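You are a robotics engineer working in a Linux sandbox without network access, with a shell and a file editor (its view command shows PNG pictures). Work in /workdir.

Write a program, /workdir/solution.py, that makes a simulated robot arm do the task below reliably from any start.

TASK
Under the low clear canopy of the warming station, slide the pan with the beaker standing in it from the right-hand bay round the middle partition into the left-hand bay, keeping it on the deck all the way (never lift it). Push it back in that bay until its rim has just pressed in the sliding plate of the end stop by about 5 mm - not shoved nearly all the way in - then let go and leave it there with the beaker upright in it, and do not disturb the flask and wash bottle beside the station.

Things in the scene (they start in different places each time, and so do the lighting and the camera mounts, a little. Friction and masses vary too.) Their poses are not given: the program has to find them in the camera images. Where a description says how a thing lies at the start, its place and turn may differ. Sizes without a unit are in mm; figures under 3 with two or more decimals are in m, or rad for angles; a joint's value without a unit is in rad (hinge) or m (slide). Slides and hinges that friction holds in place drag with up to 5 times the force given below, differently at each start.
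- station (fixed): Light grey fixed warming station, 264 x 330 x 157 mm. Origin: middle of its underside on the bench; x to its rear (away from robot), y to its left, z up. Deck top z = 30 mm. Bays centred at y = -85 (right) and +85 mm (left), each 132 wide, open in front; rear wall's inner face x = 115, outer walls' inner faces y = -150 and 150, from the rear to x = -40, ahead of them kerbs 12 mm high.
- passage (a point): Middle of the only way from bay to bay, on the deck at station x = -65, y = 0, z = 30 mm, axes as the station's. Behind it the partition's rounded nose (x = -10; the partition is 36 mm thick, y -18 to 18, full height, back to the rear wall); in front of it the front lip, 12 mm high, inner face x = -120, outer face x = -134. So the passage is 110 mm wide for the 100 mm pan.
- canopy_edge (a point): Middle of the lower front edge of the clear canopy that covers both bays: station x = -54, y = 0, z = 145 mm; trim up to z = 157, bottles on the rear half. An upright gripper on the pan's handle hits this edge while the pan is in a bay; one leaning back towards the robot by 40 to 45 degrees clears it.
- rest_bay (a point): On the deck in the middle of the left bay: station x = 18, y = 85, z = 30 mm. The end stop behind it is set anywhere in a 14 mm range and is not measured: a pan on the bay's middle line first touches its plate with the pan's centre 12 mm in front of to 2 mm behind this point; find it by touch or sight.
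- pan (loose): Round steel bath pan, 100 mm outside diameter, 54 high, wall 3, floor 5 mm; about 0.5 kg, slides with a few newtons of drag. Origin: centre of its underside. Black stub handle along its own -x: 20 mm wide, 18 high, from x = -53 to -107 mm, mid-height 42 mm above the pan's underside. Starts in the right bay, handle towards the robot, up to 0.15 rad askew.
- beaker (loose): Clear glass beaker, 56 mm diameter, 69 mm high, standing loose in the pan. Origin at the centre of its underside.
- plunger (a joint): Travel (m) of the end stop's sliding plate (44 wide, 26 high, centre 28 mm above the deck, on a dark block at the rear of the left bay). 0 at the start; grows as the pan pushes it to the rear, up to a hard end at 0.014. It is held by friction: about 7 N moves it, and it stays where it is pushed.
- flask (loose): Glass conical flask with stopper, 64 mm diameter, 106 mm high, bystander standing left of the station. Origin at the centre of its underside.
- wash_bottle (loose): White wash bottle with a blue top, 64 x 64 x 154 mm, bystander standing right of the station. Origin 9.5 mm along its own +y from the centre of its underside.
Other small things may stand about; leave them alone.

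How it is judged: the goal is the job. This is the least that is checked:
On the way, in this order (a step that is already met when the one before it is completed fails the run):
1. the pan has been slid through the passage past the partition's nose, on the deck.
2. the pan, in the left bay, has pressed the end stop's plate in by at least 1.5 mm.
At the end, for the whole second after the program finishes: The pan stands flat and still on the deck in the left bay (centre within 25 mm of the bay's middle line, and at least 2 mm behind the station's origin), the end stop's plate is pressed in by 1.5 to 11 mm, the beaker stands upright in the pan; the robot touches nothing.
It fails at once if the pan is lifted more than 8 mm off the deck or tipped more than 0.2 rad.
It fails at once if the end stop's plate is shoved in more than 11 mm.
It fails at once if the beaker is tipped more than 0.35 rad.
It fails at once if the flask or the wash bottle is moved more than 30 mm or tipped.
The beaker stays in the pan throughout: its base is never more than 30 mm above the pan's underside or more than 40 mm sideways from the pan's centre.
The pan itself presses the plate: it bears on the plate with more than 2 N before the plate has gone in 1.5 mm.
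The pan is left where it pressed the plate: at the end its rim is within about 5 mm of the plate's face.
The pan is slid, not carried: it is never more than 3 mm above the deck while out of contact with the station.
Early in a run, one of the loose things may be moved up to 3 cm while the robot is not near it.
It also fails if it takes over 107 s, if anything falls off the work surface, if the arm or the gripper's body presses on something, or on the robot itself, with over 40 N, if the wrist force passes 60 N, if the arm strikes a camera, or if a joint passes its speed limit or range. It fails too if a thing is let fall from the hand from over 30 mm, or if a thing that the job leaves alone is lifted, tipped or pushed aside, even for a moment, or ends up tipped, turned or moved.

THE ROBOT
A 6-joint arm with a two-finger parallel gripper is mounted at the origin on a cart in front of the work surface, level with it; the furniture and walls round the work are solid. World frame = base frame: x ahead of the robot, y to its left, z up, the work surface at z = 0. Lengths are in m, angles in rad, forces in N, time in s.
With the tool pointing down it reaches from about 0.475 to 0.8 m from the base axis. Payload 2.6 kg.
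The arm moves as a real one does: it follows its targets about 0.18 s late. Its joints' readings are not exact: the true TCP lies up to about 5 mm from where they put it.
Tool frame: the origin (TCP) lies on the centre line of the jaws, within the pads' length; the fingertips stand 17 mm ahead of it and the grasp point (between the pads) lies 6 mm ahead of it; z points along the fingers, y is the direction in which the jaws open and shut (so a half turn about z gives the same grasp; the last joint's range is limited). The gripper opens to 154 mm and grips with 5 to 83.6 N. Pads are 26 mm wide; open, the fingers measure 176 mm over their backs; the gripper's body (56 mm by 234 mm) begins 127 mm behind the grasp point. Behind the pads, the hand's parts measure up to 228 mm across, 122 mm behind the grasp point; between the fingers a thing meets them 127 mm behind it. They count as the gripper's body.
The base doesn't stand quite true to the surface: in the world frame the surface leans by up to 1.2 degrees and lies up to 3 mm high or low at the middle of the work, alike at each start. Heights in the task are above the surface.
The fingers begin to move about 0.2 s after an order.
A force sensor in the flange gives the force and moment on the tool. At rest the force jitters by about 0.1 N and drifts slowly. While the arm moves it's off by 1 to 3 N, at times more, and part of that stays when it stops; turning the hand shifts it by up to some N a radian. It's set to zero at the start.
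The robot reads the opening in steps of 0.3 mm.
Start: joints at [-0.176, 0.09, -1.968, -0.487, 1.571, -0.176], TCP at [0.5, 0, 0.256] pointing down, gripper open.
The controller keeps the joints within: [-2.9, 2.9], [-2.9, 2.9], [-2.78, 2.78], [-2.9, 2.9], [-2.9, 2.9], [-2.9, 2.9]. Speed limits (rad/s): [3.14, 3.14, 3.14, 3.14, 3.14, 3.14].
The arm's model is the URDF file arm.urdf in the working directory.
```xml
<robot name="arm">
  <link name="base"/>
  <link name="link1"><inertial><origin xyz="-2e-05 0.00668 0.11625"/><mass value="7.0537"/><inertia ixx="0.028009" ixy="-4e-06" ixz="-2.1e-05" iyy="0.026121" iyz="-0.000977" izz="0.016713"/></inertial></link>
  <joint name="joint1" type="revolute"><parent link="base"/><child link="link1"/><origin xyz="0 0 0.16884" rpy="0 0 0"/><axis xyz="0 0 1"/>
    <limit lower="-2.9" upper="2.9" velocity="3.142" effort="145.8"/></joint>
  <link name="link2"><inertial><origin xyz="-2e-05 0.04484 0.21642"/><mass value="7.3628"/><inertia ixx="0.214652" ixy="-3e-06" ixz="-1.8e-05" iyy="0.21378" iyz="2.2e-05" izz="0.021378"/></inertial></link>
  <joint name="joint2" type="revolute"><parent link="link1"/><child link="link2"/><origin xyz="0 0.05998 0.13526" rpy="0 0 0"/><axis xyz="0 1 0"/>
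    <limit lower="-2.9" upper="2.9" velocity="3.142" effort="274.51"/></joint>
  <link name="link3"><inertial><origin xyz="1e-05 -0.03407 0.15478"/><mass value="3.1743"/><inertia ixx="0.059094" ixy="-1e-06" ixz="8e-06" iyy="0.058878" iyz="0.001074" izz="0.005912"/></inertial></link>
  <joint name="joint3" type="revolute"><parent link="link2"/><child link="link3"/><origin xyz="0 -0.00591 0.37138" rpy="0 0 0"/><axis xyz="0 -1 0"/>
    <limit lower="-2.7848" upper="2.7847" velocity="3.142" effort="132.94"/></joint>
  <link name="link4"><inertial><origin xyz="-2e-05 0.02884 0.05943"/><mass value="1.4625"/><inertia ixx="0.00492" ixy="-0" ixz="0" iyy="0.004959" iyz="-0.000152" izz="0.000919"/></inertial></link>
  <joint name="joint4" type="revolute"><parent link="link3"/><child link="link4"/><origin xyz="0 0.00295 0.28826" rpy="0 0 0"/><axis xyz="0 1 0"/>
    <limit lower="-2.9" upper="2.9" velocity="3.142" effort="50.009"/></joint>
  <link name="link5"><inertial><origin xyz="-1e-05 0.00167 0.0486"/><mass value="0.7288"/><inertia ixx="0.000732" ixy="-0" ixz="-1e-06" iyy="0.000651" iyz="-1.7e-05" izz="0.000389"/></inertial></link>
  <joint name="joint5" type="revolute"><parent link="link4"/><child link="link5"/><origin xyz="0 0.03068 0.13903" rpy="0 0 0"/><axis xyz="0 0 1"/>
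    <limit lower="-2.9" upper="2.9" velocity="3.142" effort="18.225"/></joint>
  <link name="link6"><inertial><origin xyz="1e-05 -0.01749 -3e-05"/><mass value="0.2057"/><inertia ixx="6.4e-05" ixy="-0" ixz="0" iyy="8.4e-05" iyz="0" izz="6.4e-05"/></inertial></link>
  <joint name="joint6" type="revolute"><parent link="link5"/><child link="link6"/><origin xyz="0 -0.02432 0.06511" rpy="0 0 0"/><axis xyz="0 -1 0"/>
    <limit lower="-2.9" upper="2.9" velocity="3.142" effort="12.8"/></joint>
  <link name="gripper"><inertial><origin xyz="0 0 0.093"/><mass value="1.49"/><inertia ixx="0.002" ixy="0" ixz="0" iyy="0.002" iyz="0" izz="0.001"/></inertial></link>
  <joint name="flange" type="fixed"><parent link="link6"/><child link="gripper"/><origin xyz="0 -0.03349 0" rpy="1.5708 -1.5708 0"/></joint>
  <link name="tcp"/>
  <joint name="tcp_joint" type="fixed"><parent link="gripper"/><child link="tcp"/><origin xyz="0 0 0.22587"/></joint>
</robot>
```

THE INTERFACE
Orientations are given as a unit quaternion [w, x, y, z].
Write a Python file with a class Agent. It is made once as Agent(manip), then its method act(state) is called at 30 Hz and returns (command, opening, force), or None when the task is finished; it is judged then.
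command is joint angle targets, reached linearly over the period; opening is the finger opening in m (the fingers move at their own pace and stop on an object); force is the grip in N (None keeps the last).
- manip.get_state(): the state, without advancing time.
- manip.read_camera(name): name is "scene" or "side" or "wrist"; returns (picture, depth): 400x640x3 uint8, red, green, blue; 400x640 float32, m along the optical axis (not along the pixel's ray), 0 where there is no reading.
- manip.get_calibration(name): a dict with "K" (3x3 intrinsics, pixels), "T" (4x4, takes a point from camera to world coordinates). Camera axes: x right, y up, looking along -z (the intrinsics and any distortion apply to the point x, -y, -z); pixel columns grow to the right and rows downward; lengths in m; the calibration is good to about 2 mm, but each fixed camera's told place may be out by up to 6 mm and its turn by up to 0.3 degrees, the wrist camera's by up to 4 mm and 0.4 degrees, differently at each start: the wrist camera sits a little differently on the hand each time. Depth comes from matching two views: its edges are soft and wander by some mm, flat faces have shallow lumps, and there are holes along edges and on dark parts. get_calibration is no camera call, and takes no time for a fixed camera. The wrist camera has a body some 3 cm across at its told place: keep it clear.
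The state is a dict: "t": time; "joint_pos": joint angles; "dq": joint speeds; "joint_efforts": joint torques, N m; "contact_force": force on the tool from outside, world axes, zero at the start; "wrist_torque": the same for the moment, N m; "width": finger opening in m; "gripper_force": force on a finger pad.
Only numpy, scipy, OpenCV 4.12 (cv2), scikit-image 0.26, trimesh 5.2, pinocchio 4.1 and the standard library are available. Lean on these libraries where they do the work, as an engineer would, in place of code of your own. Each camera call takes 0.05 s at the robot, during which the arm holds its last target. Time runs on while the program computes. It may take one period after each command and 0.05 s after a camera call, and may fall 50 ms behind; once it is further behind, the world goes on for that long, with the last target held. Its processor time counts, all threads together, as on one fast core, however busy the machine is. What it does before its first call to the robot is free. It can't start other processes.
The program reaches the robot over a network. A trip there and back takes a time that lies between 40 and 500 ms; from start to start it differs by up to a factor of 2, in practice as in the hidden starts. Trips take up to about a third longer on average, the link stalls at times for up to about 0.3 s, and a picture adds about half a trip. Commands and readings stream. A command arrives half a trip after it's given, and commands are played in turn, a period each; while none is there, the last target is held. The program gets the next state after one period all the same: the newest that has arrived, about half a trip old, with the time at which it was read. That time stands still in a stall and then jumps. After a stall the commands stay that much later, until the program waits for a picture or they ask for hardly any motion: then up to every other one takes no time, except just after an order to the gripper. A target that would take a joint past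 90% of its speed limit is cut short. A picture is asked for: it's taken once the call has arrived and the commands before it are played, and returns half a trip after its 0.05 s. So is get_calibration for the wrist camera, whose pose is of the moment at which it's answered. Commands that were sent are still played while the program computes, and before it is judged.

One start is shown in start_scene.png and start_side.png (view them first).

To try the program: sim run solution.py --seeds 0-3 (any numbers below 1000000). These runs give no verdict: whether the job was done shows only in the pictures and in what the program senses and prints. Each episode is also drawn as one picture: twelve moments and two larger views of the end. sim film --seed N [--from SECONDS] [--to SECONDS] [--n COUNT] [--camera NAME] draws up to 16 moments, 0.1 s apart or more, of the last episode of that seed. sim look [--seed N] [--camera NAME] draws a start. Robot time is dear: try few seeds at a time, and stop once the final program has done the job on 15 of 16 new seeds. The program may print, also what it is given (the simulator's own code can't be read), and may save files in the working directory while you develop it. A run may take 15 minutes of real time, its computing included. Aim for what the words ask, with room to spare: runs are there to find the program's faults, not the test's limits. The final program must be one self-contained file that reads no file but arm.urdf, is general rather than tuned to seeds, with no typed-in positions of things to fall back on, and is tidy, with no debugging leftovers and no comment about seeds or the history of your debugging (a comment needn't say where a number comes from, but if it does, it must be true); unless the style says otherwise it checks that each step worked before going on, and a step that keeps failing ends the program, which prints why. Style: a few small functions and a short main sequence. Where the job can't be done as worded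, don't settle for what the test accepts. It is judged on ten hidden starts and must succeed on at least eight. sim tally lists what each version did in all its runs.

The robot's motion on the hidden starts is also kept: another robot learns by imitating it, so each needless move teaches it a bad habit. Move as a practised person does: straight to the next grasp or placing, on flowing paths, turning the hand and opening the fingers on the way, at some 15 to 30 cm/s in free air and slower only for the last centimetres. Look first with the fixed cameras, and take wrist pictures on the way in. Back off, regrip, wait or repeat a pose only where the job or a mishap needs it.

View /workdir/start_scene.png

View /workdir/start_side.png

```bash
cd /workdir; ls -la; cat arm.urdf; sim --help; sim run --help; sim film --help; sim look --help; nproc
```

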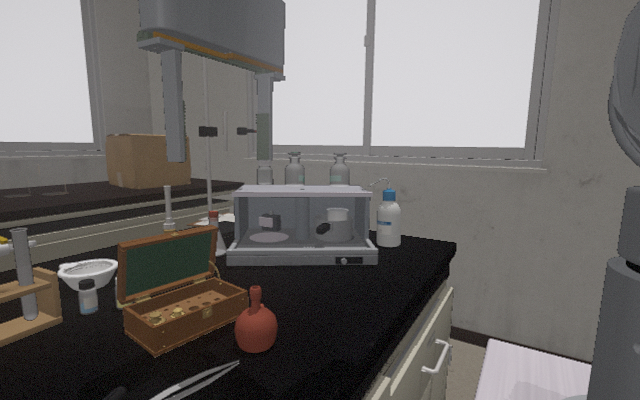

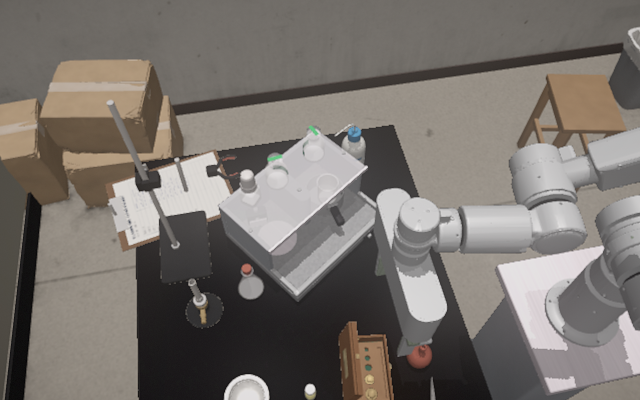

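```text
total 704
drwxr-xr-x  3 agent agent   4096 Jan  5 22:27 .
drwxr-xr-x 23 root  root    4096 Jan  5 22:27 ..
-rw-r--r--  1 agent agent   3056 Jan  1  1970 arm.urdf
drwxr-xr-x  2 agent agent   4096 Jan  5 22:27 pics
-rw-r--r--  1 agent agent 411061 Jan  1  1970 start_scene.png
-rw-r--r--  1 agent agent 288383 Jan  1  1970 start_side.png
<robot name="arm">
  <link name="base"/>
  <link name="link1"><inertial><origin xyz="-2e-05 0.00668 0.11625"/><mass value="7.0537"/><inertia ixx="0.028009" ixy="-4e-06" ixz="-2.1e-05" iyy="0.026121" iyz="-0.000977" izz="0.016713"/></inertial></link>
  <joint name="joint1" type="revolute"><parent link="base"/><child link="link1"/><origin xyz="0 0 0.16884" rpy="0 0 0"/><axis xyz="0 0 1"/>
    <limit lower="-2.9" upper="2.9" velocity="3.142" effort="145.8"/></joint>
  <link name="link2"><inertial><origin xyz="-2e-05 0.04484 0.21642"/><mass value="7.3628"/><inertia ixx="0.214652" ixy="-3e-06" ixz="-1.8e-05" iyy="0.21378" iyz="2.2e-05" izz="0.021378"/></inertial></link>
  <joint name="joint2" type="revolute"><parent link="link1"/><child link="link2"/><origin xyz="0 0.05998 0.13526" rpy="0 0 0"/><axis xyz="0 1 0"/>
    <limit lower="-2.9" upper="2.9" velocity="3.142" effort="274.51"/></joint>
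  <link name="link3"><inertial><origin xyz="1e-05 -0.03407 0.15478"/><mass value="3.1743"/><inertia ixx="0.059094" ixy="-1e-06" ixz="8e-06" iyy="0.058878" iyz="0.001074" izz="0.005912"/></inertial></link>
  <joint name="joint3" type="revolute"><parent link="link2"/><child link="link3"/><origin xyz="0 -0.00591 0.37138" rpy="0 0 0"/><axis xyz="0 -1 0"/>
    <limit lower="-2.7848" upper="2.7847" velocity="3.142" effort="132.94"/></joint>
  <link name="link4"><inertial><origin xyz="-2e-05 0.02884 0.05943"/><mass value="1.4625"/><inertia ixx="0.00492" ixy="-0" ixz="0" iyy="0.004959" iyz="-0.000152" izz="0.000919"/></inertial></link>
  <joint name="joint4" type="revolute"><parent link="link3"/><child link="link4"/><origin xyz="0 0.00295 0.28826" rpy="0 0 0"/><axis xyz="0 1 0"/>
    <limit lower="-2.9" upper="2.9" velocity="3.142" effort="50.009"/></joint>
  <link name="link5"><inertial><origin xyz="-1e-05 0.00167 0.0486"/><mass value="0.7288"/><inertia ixx="0.000732" ixy="-0" ixz="-1e-06" iyy="0.000651" iyz="-1.7e-05" izz="0.000389"/></inertial></link>
  <joint name="joint5" type="revolute"><parent link="link4"/><child link="link5"/><origin xyz="0 0.03068 0.13903" rpy="0 0 0"/><axis xyz="0 0 1"/>
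    <limit lower="-2.9" upper="2.9" velocity="3.142" effort="18.225"/></joint>
  <link name="link6"><inertial><origin xyz="1e-05 -0.01749 -3e-05"/><mass value="0.2057"/><inertia ixx="6.4e-05" ixy="-0" ixz="0" iyy="8.4e-05" iyz="0" izz="6.4e-05"/></inertial></link>
  <joint name="joint6" type="revolute"><parent link="link5"/><child link="link6"/><origin xyz="0 -0.02432 0.06511" rpy="0 0 0"/><axis xyz="0 -1 0"/>
    <limit lower="-2.9" upper="2.9" velocity="3.142" effort="12.8"/></joint>
  <link name="gripper"><inertial><origin xyz="0 0 0.093"/><mass value="1.49"/><inertia ixx="0.002" ixy="0" ixz="0" iyy="0.002" iyz="0" izz="0.001"/></inertial></link>
  <joint name="flange" type="fixed"><parent link="link6"/><child link="gripper"/><origin xyz="0 -0.03349 0" rpy="1.5708 -1.5708 0"/></joint>
  <link name="tcp"/>
  <joint name="tcp_joint" type="fixed"><parent link="gripper"/><child link="tcp"/><origin xyz="0 0 0.22587"/></joint>
</robot>usage: sim [-h] {run,look,film,tally} ...

positional arguments:
  {run,look,film,tally}

options:
  -h, --help            show this help message and exit
usage: sim run [-h] [--seeds SEEDS] [--film] program

positional arguments:
  program

options:
  -h, --help     show this help message and exit
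  --seeds SEEDS
  --film
usage: sim film [-h] [--seed SEED] [--from START] [--to STOP] [--n N]
                [--camera CAMERA]

options:
  -h, --help       show this help message and exit
  --seed SEED
  --from START
  --to STOP
  --n N
  --camera CAMERA
usage: sim look [-h] [--seed SEED] [--camera CAMERA]

options:
  -h, --help       show this help message and exit
  --seed SEED
  --camera CAMERA
4
```

```bash
cd /workdir; mkdir -p d; cat > cap.py <<'E'
import numpy as np, time, pickle, os
class Agent:
    def __init__(s, m): s.m=m
    def act(s, st):
        o={'st':st}
        for n in ('scene','side','wrist'):
            t0=s.m.get_state()['t']
            o[n]=(*s.m.read_camera(n), s.m.get_calibration(n))
            print(n, t0, s.m.get_state()['t'])
        print(st)
        pickle.dump(o,open('/workdir/d/c_%d.pkl'%time.time_ns(),'wb'))
        return None
E
for i in 0 1 2 3 4 5; do sim run cap.py --seeds $i; mv d/c_*.pkl d/s$i.pkl; done; ls d pics
```

```text
seed 0: ran (3.33 s)
  peaks (forces smoothed over 0.04 s; joint_speed as a share of its limit): {'wrist_N': 2.7, 'joint_speed': 0.01}
  printed:
    scene 0.0 0.3667
    side 0.3667 0.9333
    wrist 0.9333 1.8083
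    {'t': 0.0, 'joint_pos': array([-0.17608574,  0.09372436, -1.97483671, -0.48133326,  1.57090441,
           -0.17632825]), 'dq': array([-0.0005985 ,  0.00897182, -0.02079245,  0.01687432, -0.00413527,
            0.00016165]), 'joint_efforts': array([-3.23164394e-01, -2.23462683e+01,  1.92795369e+01, -5.25552606e+00,
           -1.90249646e-02,  2.28694331e-03]), 'contact_force': array([0., 0., 0.]), 'wrist_torque': array([-4.48906884e-05, -6.31626328e-04,  3.82077335e-04]), 'gripper_force': 0.0, 'width': 0.15427500000000002}
1 run
seed 1: ran (3.28 s)
  peaks (forces smoothed over 0.04 s; joint_speed as a share of its limit): {'wrist_N': 2.7, 'joint_speed': 0.01}
  printed:
    scene 0.0 0.3583
    side 0.3583 0.9417
    wrist 0.9417 1.8333
    {'t': 0.0, 'joint_pos': array([-0.17607428,  0.09373487, -1.9748527 , -0.48134468,  1.57090765,
           -0.17629792]), 'dq': array([-0.0026247 ,  0.01040015, -0.0203603 ,  0.01797184,  0.001503  ,
            0.00271825]), 'joint_efforts': array([-3.21915486e-01, -2.23538205e+01,  1.92823873e+01, -5.25467077e+00,
           -1.26608048e-02,  5.34642757e-03]), 'contact_force': array([0., 0., 0.]), 'wrist_torque': array([0.00732091, 0.00488032, 0.0027586 ]), 'gripper_force': 0.0, 'width': 0.15427500000000002}
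1 run
seed 2: ran (4.15 s)
  peaks (forces smoothed over 0.04 s; joint_speed as a share of its limit): {'wrist_N': 2.7, 'joint_speed': 0.01}
  printed:
    scene 0.0 0.5583
    side 0.5583 1.35
    wrist 1.35 2.6
    {'t': 0.0, 'joint_pos': array([-0.17605884,  0.09373527, -1.97484532, -0.48133433,  1.57089517,
           -0.17628872]), 'dq': array([-2.99008620e-03,  8.57077128e-03, -1.59949665e-02,  1.91509521e-02,
            8.32596397e-05, -1.99282456e-03]), 'joint_efforts': array([-3.23143705e-01, -2.23588971e+01,  1.92793118e+01, -5.25564087e+00,
           -1.85023817e-02, -4.16531442e-03]), 'contact_force': array([0., 0., 0.]), 'wrist_torque': array([-0.00011238,  0.00106357,  0.00080203]), 'gripper_force': 0.0, 'width': 0.15427500000000002}
1 run
seed 3: ran (4.1 s)
  peaks (forces smoothed over 0.04 s; joint_speed as a share of its limit): {'wrist_N': 2.7, 'joint_speed': 0.01}
  printed:
    scene 0.0 0.5417
    side 0.5417 1.2583
    wrist 1.2583 2.525
    {'t': 0.0, 'joint_pos': array([-0.17606996,  0.0937332 , -1.97485678, -0.48133563,  1.57092308,
           -0.17630396]), 'dq': array([-0.00347262,  0.01134761, -0.01753757,  0.01973421, -0.00227098,
           -0.00130475]), 'joint_efforts': array([-3.27963983e-01, -2.23674263e+01,  1.92780143e+01, -5.24917959e+00,
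           -1.57846657e-02, -8.42656032e-04]), 'contact_force': array([0., 0., 0.]), 'wrist_torque': array([-0.00576334,  0.0009027 ,  0.00439354]), 'gripper_force': 0.0, 'width': 0.15427500000000002}
1 run
seed 4: ran (3.73 s)
  peaks (forces smoothed over 0.04 s; joint_speed as a share of its limit): {'wrist_N': 2.7, 'joint_speed': 0.01}
  printed:
    scene 0.0 0.4583
    side 0.4583 1.15
    wrist 1.15 2.225
    {'t': 0.0, 'joint_pos': array([-0.17607157,  0.09373536, -1.97484856, -0.48132644,  1.57091004,
           -0.17630474]), 'dq': array([-0.00238393,  0.01057747, -0.01869164,  0.0167859 , -0.00304451,
            0.00085863]), 'joint_efforts': array([-3.24148092e-01, -2.23633656e+01,  1.92779885e+01, -5.25335698e+00,
           -2.36529278e-02, -3.16832703e-03]), 'contact_force': array([0., 0., 0.]), 'wrist_torque': array([ 0.00102237, -0.00191218,  0.00894805]), 'gripper_force': 0.0, 'width': 0.15427500000000002}
1 run
seed 5: ran (4.37 s)
  peaks (forces smoothed over 0.04 s; joint_speed as a share of its limit): {'wrist_N': 2.7, 'joint_speed': 0.01}
  printed:
    scene 0.0 0.5917
    side 0.5917 1.3333
    wrist 1.3333 2.775
    {'t': 0.0, 'joint_pos': array([-0.1760691 ,  0.0937232 , -1.97485154, -0.48135312,  1.57091222,
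           -0.17631915]), 'dq': array([-0.00126752,  0.01297594, -0.01928671,  0.01547862, -0.0007891 ,
            0.00011559]), 'joint_efforts': array([-3.23578422e-01, -2.23739211e+01,  1.92722200e+01, -5.25070251e+00,
           -2.51986739e-02,  2.66452743e-03]), 'contact_force': array([0., 0., 0.]), 'wrist_torque': array([-0.00861152, -0.00302877, -0.00073468]), 'gripper_force': 0.0, 'width': 0.15427500000000002}
1 run
d:
s0.pkl
s1.pkl
s2.pkl
s3.pkl
s4.pkl
s5.pkl

pics:
```

```bash
cd /workdir; cat > v.py <<'E'
import pickle,numpy as np,cv2
np.set_printoptions(precision=3,suppress=True)
rows=[]
for i in range(6):
    o=pickle.load(open(f'd/s{i}.pkl','rb'))
    rows.append(np.hstack([o[n][0] for n in ('scene','side','wrist')]))
    if i<2:
        for n in ('scene','side','wrist'): print(n,o[n][2])
cv2.imwrite('pics/a.png',np.vstack(rows[:3])[...,::-1]);cv2.imwrite('pics/b.png',np.vstack(rows[3:])[...,::-1])
o=pickle.load(open(f'd/s0.pkl','rb'))
r=[]
for n,(a,b) in zip(('scene','side','wrist'),((.6,1.2),(.8,1.3),(.1,.6))):
    d=o[n][1];c=cv2.applyColorMap(np.uint8(np.clip((d-a)/(b-a),0,1)*255),cv2.COLORMAP_TURBO);c[d==0]=0;r.append(c)
cv2.imwrite('pics/c.png',np.hstack(r))
E
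python3 v.py; python3 -c "import matplotlib"
```

View /workdir/pics/a.png

View /workdir/pics/b.png

View /workdir/pics/c.png

```text
scene {'K': array([[351.128,   0.   , 318.146],
       [  0.   , 351.128, 201.275],
       [  0.   ,   0.   ,   1.   ]]), 'T': array([[-0.881,  0.079, -0.466,  0.142],
       [-0.473, -0.193,  0.86 ,  0.362],
       [-0.022,  0.978,  0.208,  0.277],
       [ 0.   ,  0.   ,  0.   ,  1.   ]])}
side {'K': array([[538.847,   0.   , 322.109],
       [  0.   , 538.847, 201.109],
       [  0.   ,   0.   ,   1.   ]]), 'T': array([[-0.977, -0.175,  0.121,  0.704],
       [ 0.213, -0.82 ,  0.531,  0.345],
       [ 0.006,  0.545,  0.839,  1.216],
       [ 0.   ,  0.   ,  0.   ,  1.   ]])}
wrist {'K': array([[276.163,   0.   , 317.614],
       [  0.   , 276.163, 196.779],
       [  0.   ,   0.   ,   1.   ]]), 'T': array([[-0.   ,  0.976,  0.22 ,  0.567],
       [-1.   ,  0.001, -0.003,  0.013],
       [-0.003, -0.22 ,  0.976,  0.453],
       [ 0.   ,  0.   ,  0.   ,  1.   ]])}
scene {'K': array([[351.128,   0.   , 318.146],
       [  0.   , 351.128, 201.275],
       [  0.   ,   0.   ,   1.   ]]), 'T': array([[-0.862,  0.109, -0.496,  0.159],
       [-0.508, -0.189,  0.841,  0.38 ],
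       [-0.002,  0.976,  0.218,  0.28 ],
       [ 0.   ,  0.   ,  0.   ,  1.   ]])}
side {'K': array([[538.847,   0.   , 322.109],
       [  0.   , 538.847, 201.109],
       [  0.   ,   0.   ,   1.   ]]), 'T': array([[-0.973, -0.191,  0.131,  0.722],
       [ 0.232, -0.819,  0.526,  0.349],
       [ 0.007,  0.542,  0.841,  1.239],
       [ 0.   ,  0.   ,  0.   ,  1.   ]])}
wrist {'K': array([[276.163,   0.   , 317.614],
       [  0.   , 276.163, 196.779],
       [  0.   ,   0.   ,   1.   ]]), 'T': array([[-0.   ,  0.976,  0.22 ,  0.567],
       [-1.   ,  0.001, -0.003,  0.013],
       [-0.003, -0.22 ,  0.976,  0.453],
       [ 0.   ,  0.   ,  0.   ,  1.   ]])}
Traceback (most recent call last):
  File "<string>", line 1, in <module>
    import matplotlib
ModuleNotFoundError: No module named 'matplotlib'
```

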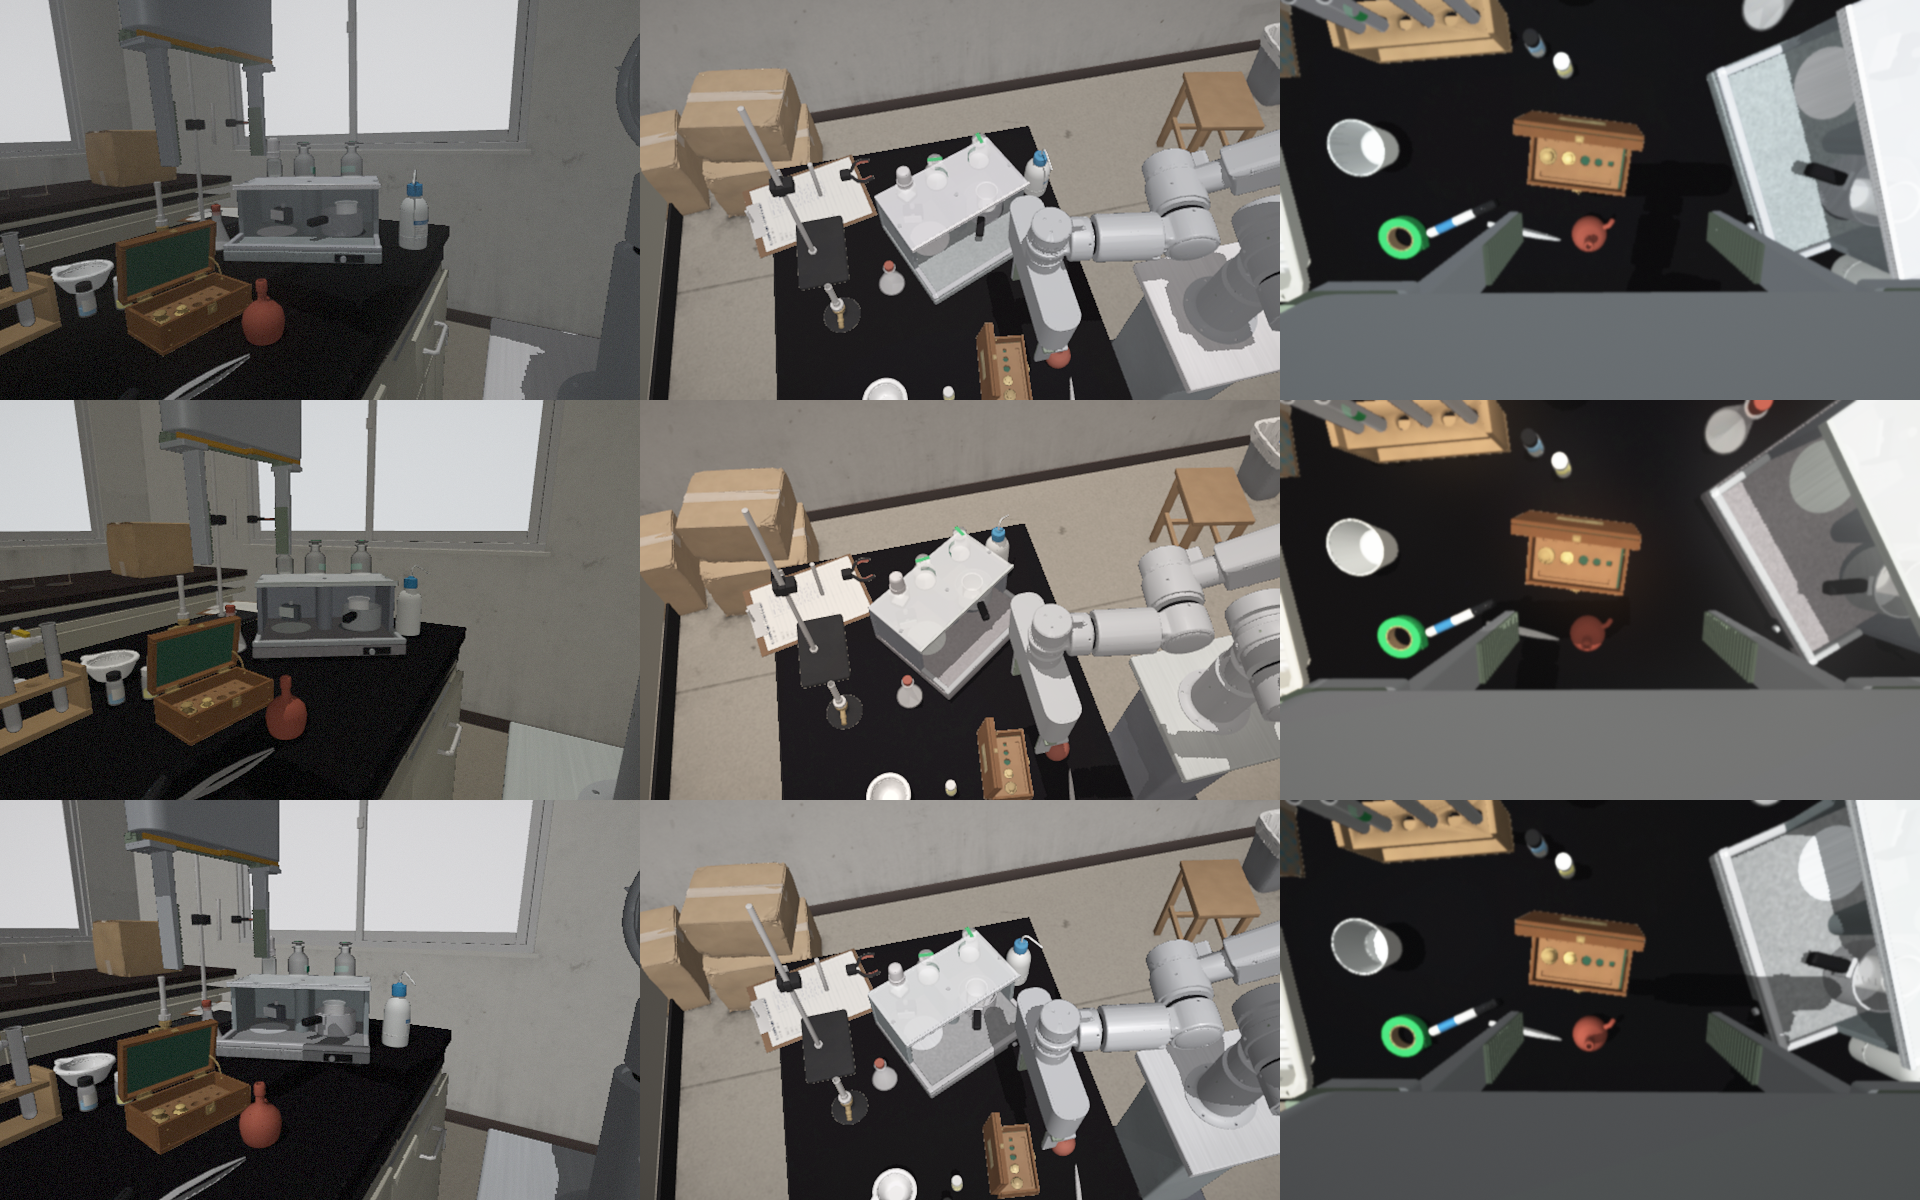

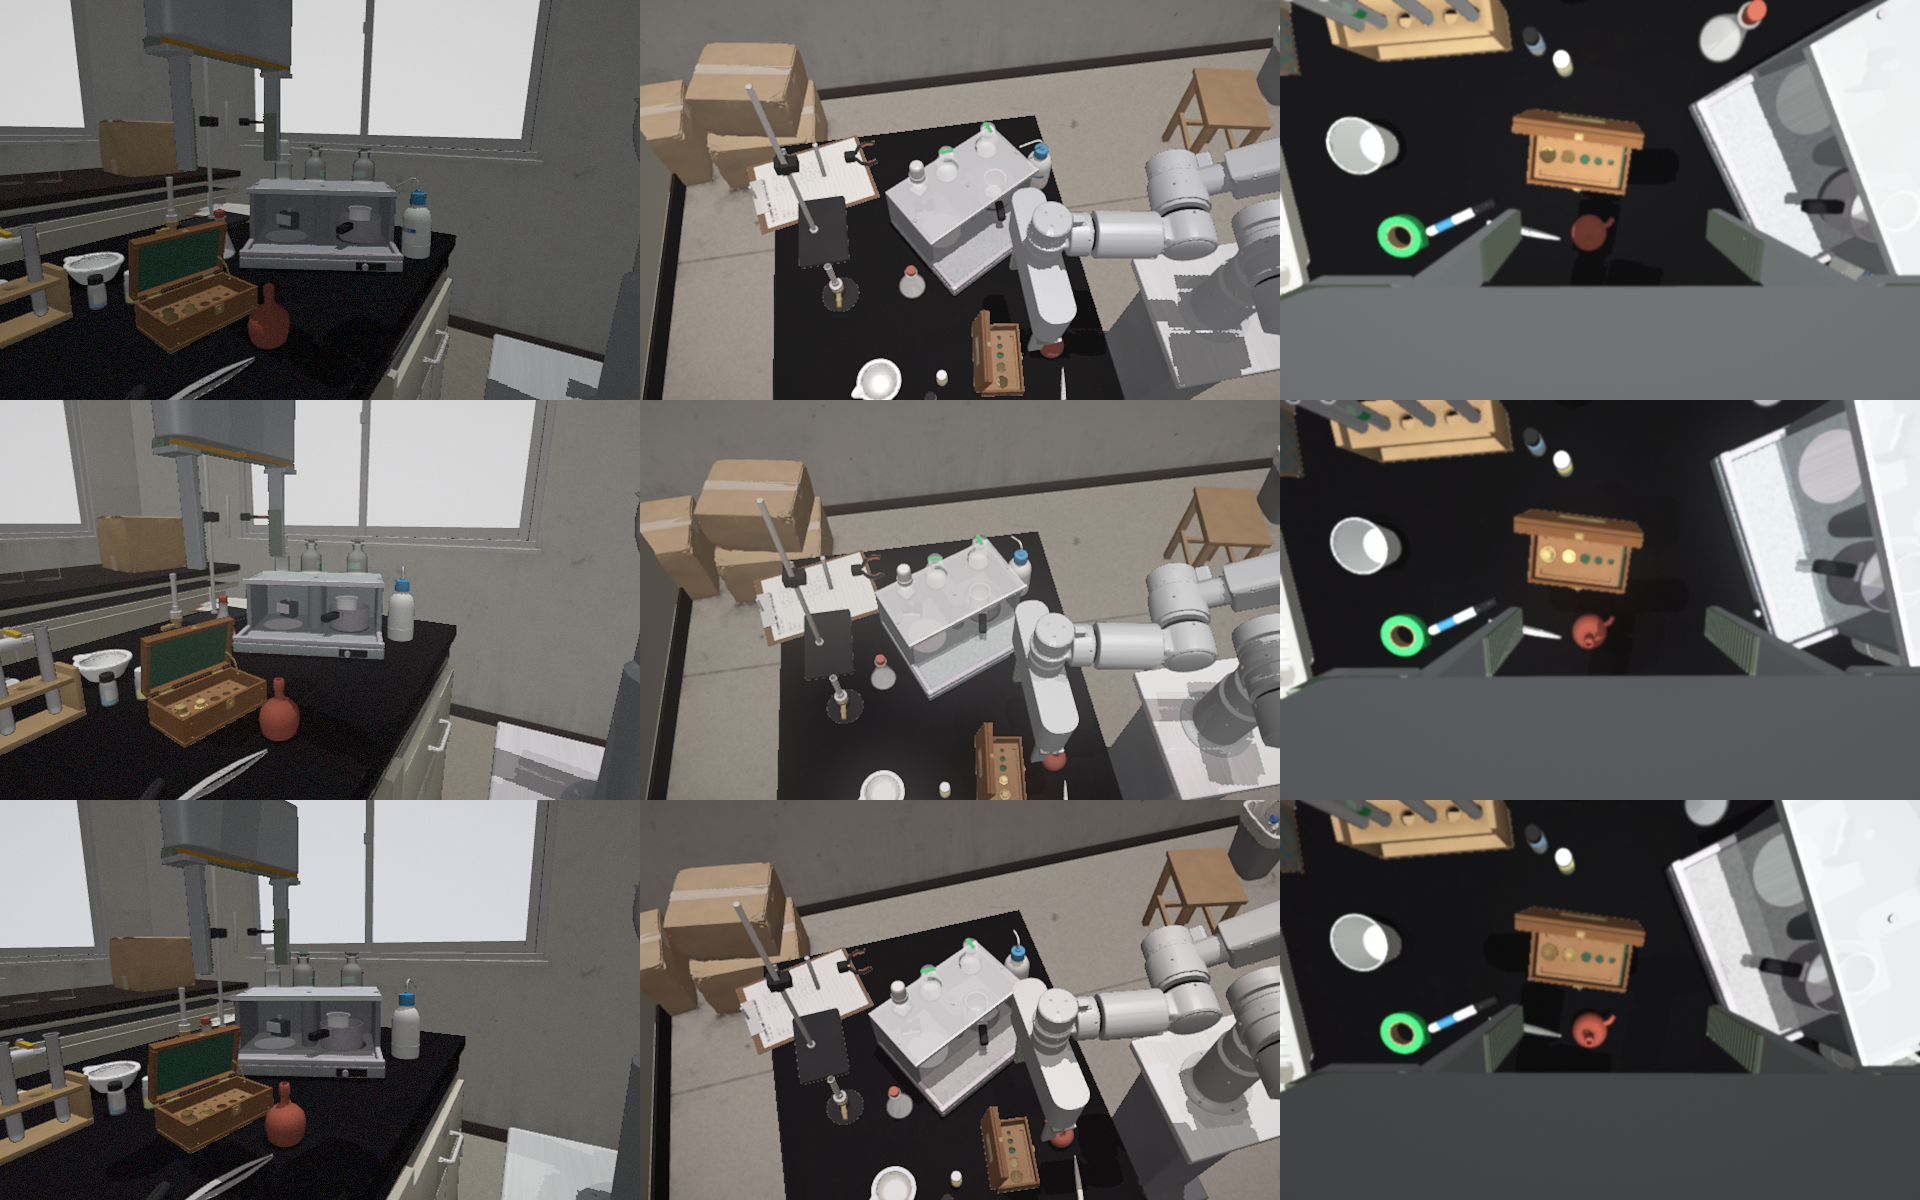

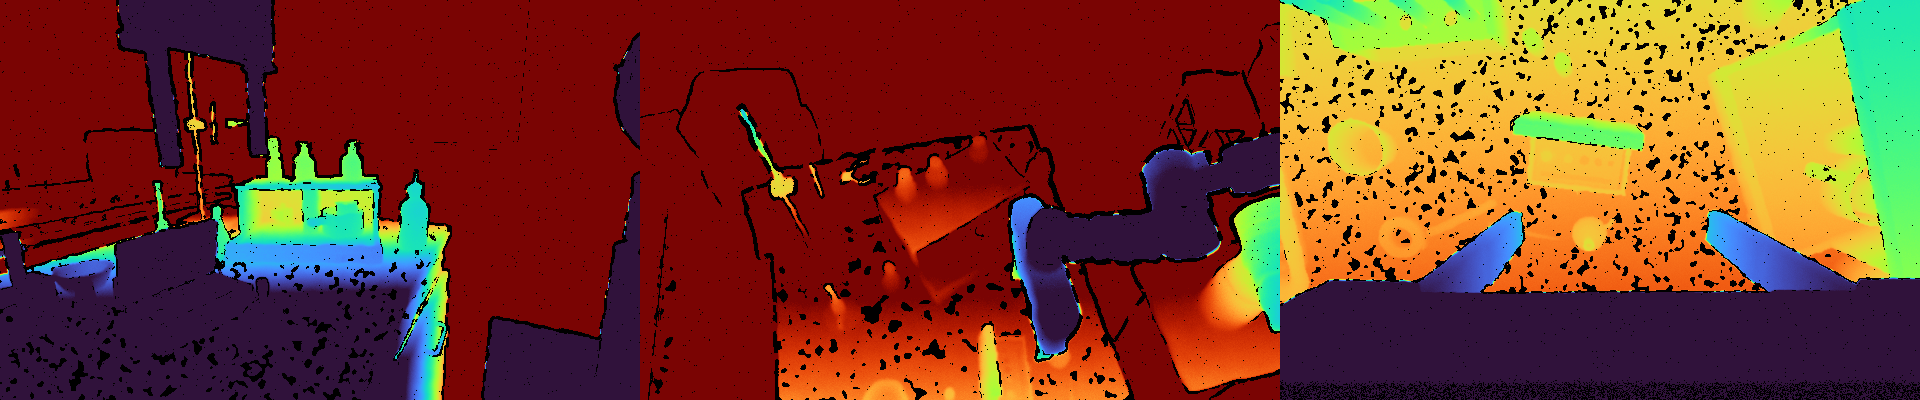

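```bash
cd /workdir; cat > u.py <<'E'
import pickle,numpy as np,cv2
np.set_printoptions(precision=4,suppress=True,linewidth=160)
def cloud(rgb,d,c):
    K,T=c['K'],c['T'];v,u=np.nonzero(d>0);z=d[v,u]
    p=np.c_[(u-K[0,2])/K[0,0]*z,-(v-K[1,2])/K[1,1]*z,-z]
    return p@T[:3,:3].T+T[:3,3],rgb[v,u]
def plot(P,a,b,c,ra,rb,rc,s=1000,col=None):
    W,H=int((ra[1]-ra[0])*s),int((rb[1]-rb[0])*s)
    im=np.zeros((H,W,3),np.uint8)
    m=(P[:,a]>ra[0])&(P[:,a]<ra[1]-1/s)&(P[:,b]>rb[0]+1/s)&(P[:,b]<rb[1])&(P[:,c]>rc[0])&(P[:,c]<rc[1])
    Q=P[m];o=np.argsort(Q[:,c]);Q=Q[o]
    C=cv2.applyColorMap(np.uint8((Q[:,c]-rc[0])/(rc[1]-rc[0])*255),cv2.COLORMAP_TURBO)[:,0] if col is None else col[m][o][:,::-1]
    for g in np.arange(np.ceil(ra[0]*20),ra[1]*20)/20: im[:,min(W-1,int((g-ra[0])*s))]=60
    for g in np.arange(np.ceil(rb[0]*20),rb[1]*20)/20: im[min(H-1,int((rb[1]-g)*s))]=60
    x=((Q[:,a]-ra[0])*s).astype(int);y=((rb[1]-Q[:,b])*s).astype(int)
    for dx in(0,1):
        for dy in(0,1): im[np.minimum(y+dy,H-1),np.minimum(x+dx,W-1)]=C
    return im
E
cat > v.py <<'E'
from u import *
o=pickle.load(open('d/s0.pkl','rb'))
r=[]
for n in ('scene','side','wrist'):
    P,C=cloud(*o[n]); r.append(plot(P,0,1,2,(.25,.9),(-.65,.2),(-.02,.25)))
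cv2.imwrite('pics/a.png',np.hstack(r))
cv2.imwrite('pics/b.png',np.hstack([cv2.resize(o['scene'][0][130:280,210:410],None,fx=5,fy=5,interpolation=cv2.INTER_CUBIC),cv2.resize(o['side'][0][150:300,220:410],None,fx=5,fy=5,interpolation=cv2.INTER_CUBIC)])[...,::-1])
E
python3 v.py
```

View /workdir/pics/a.png

View /workdir/pics/b.png

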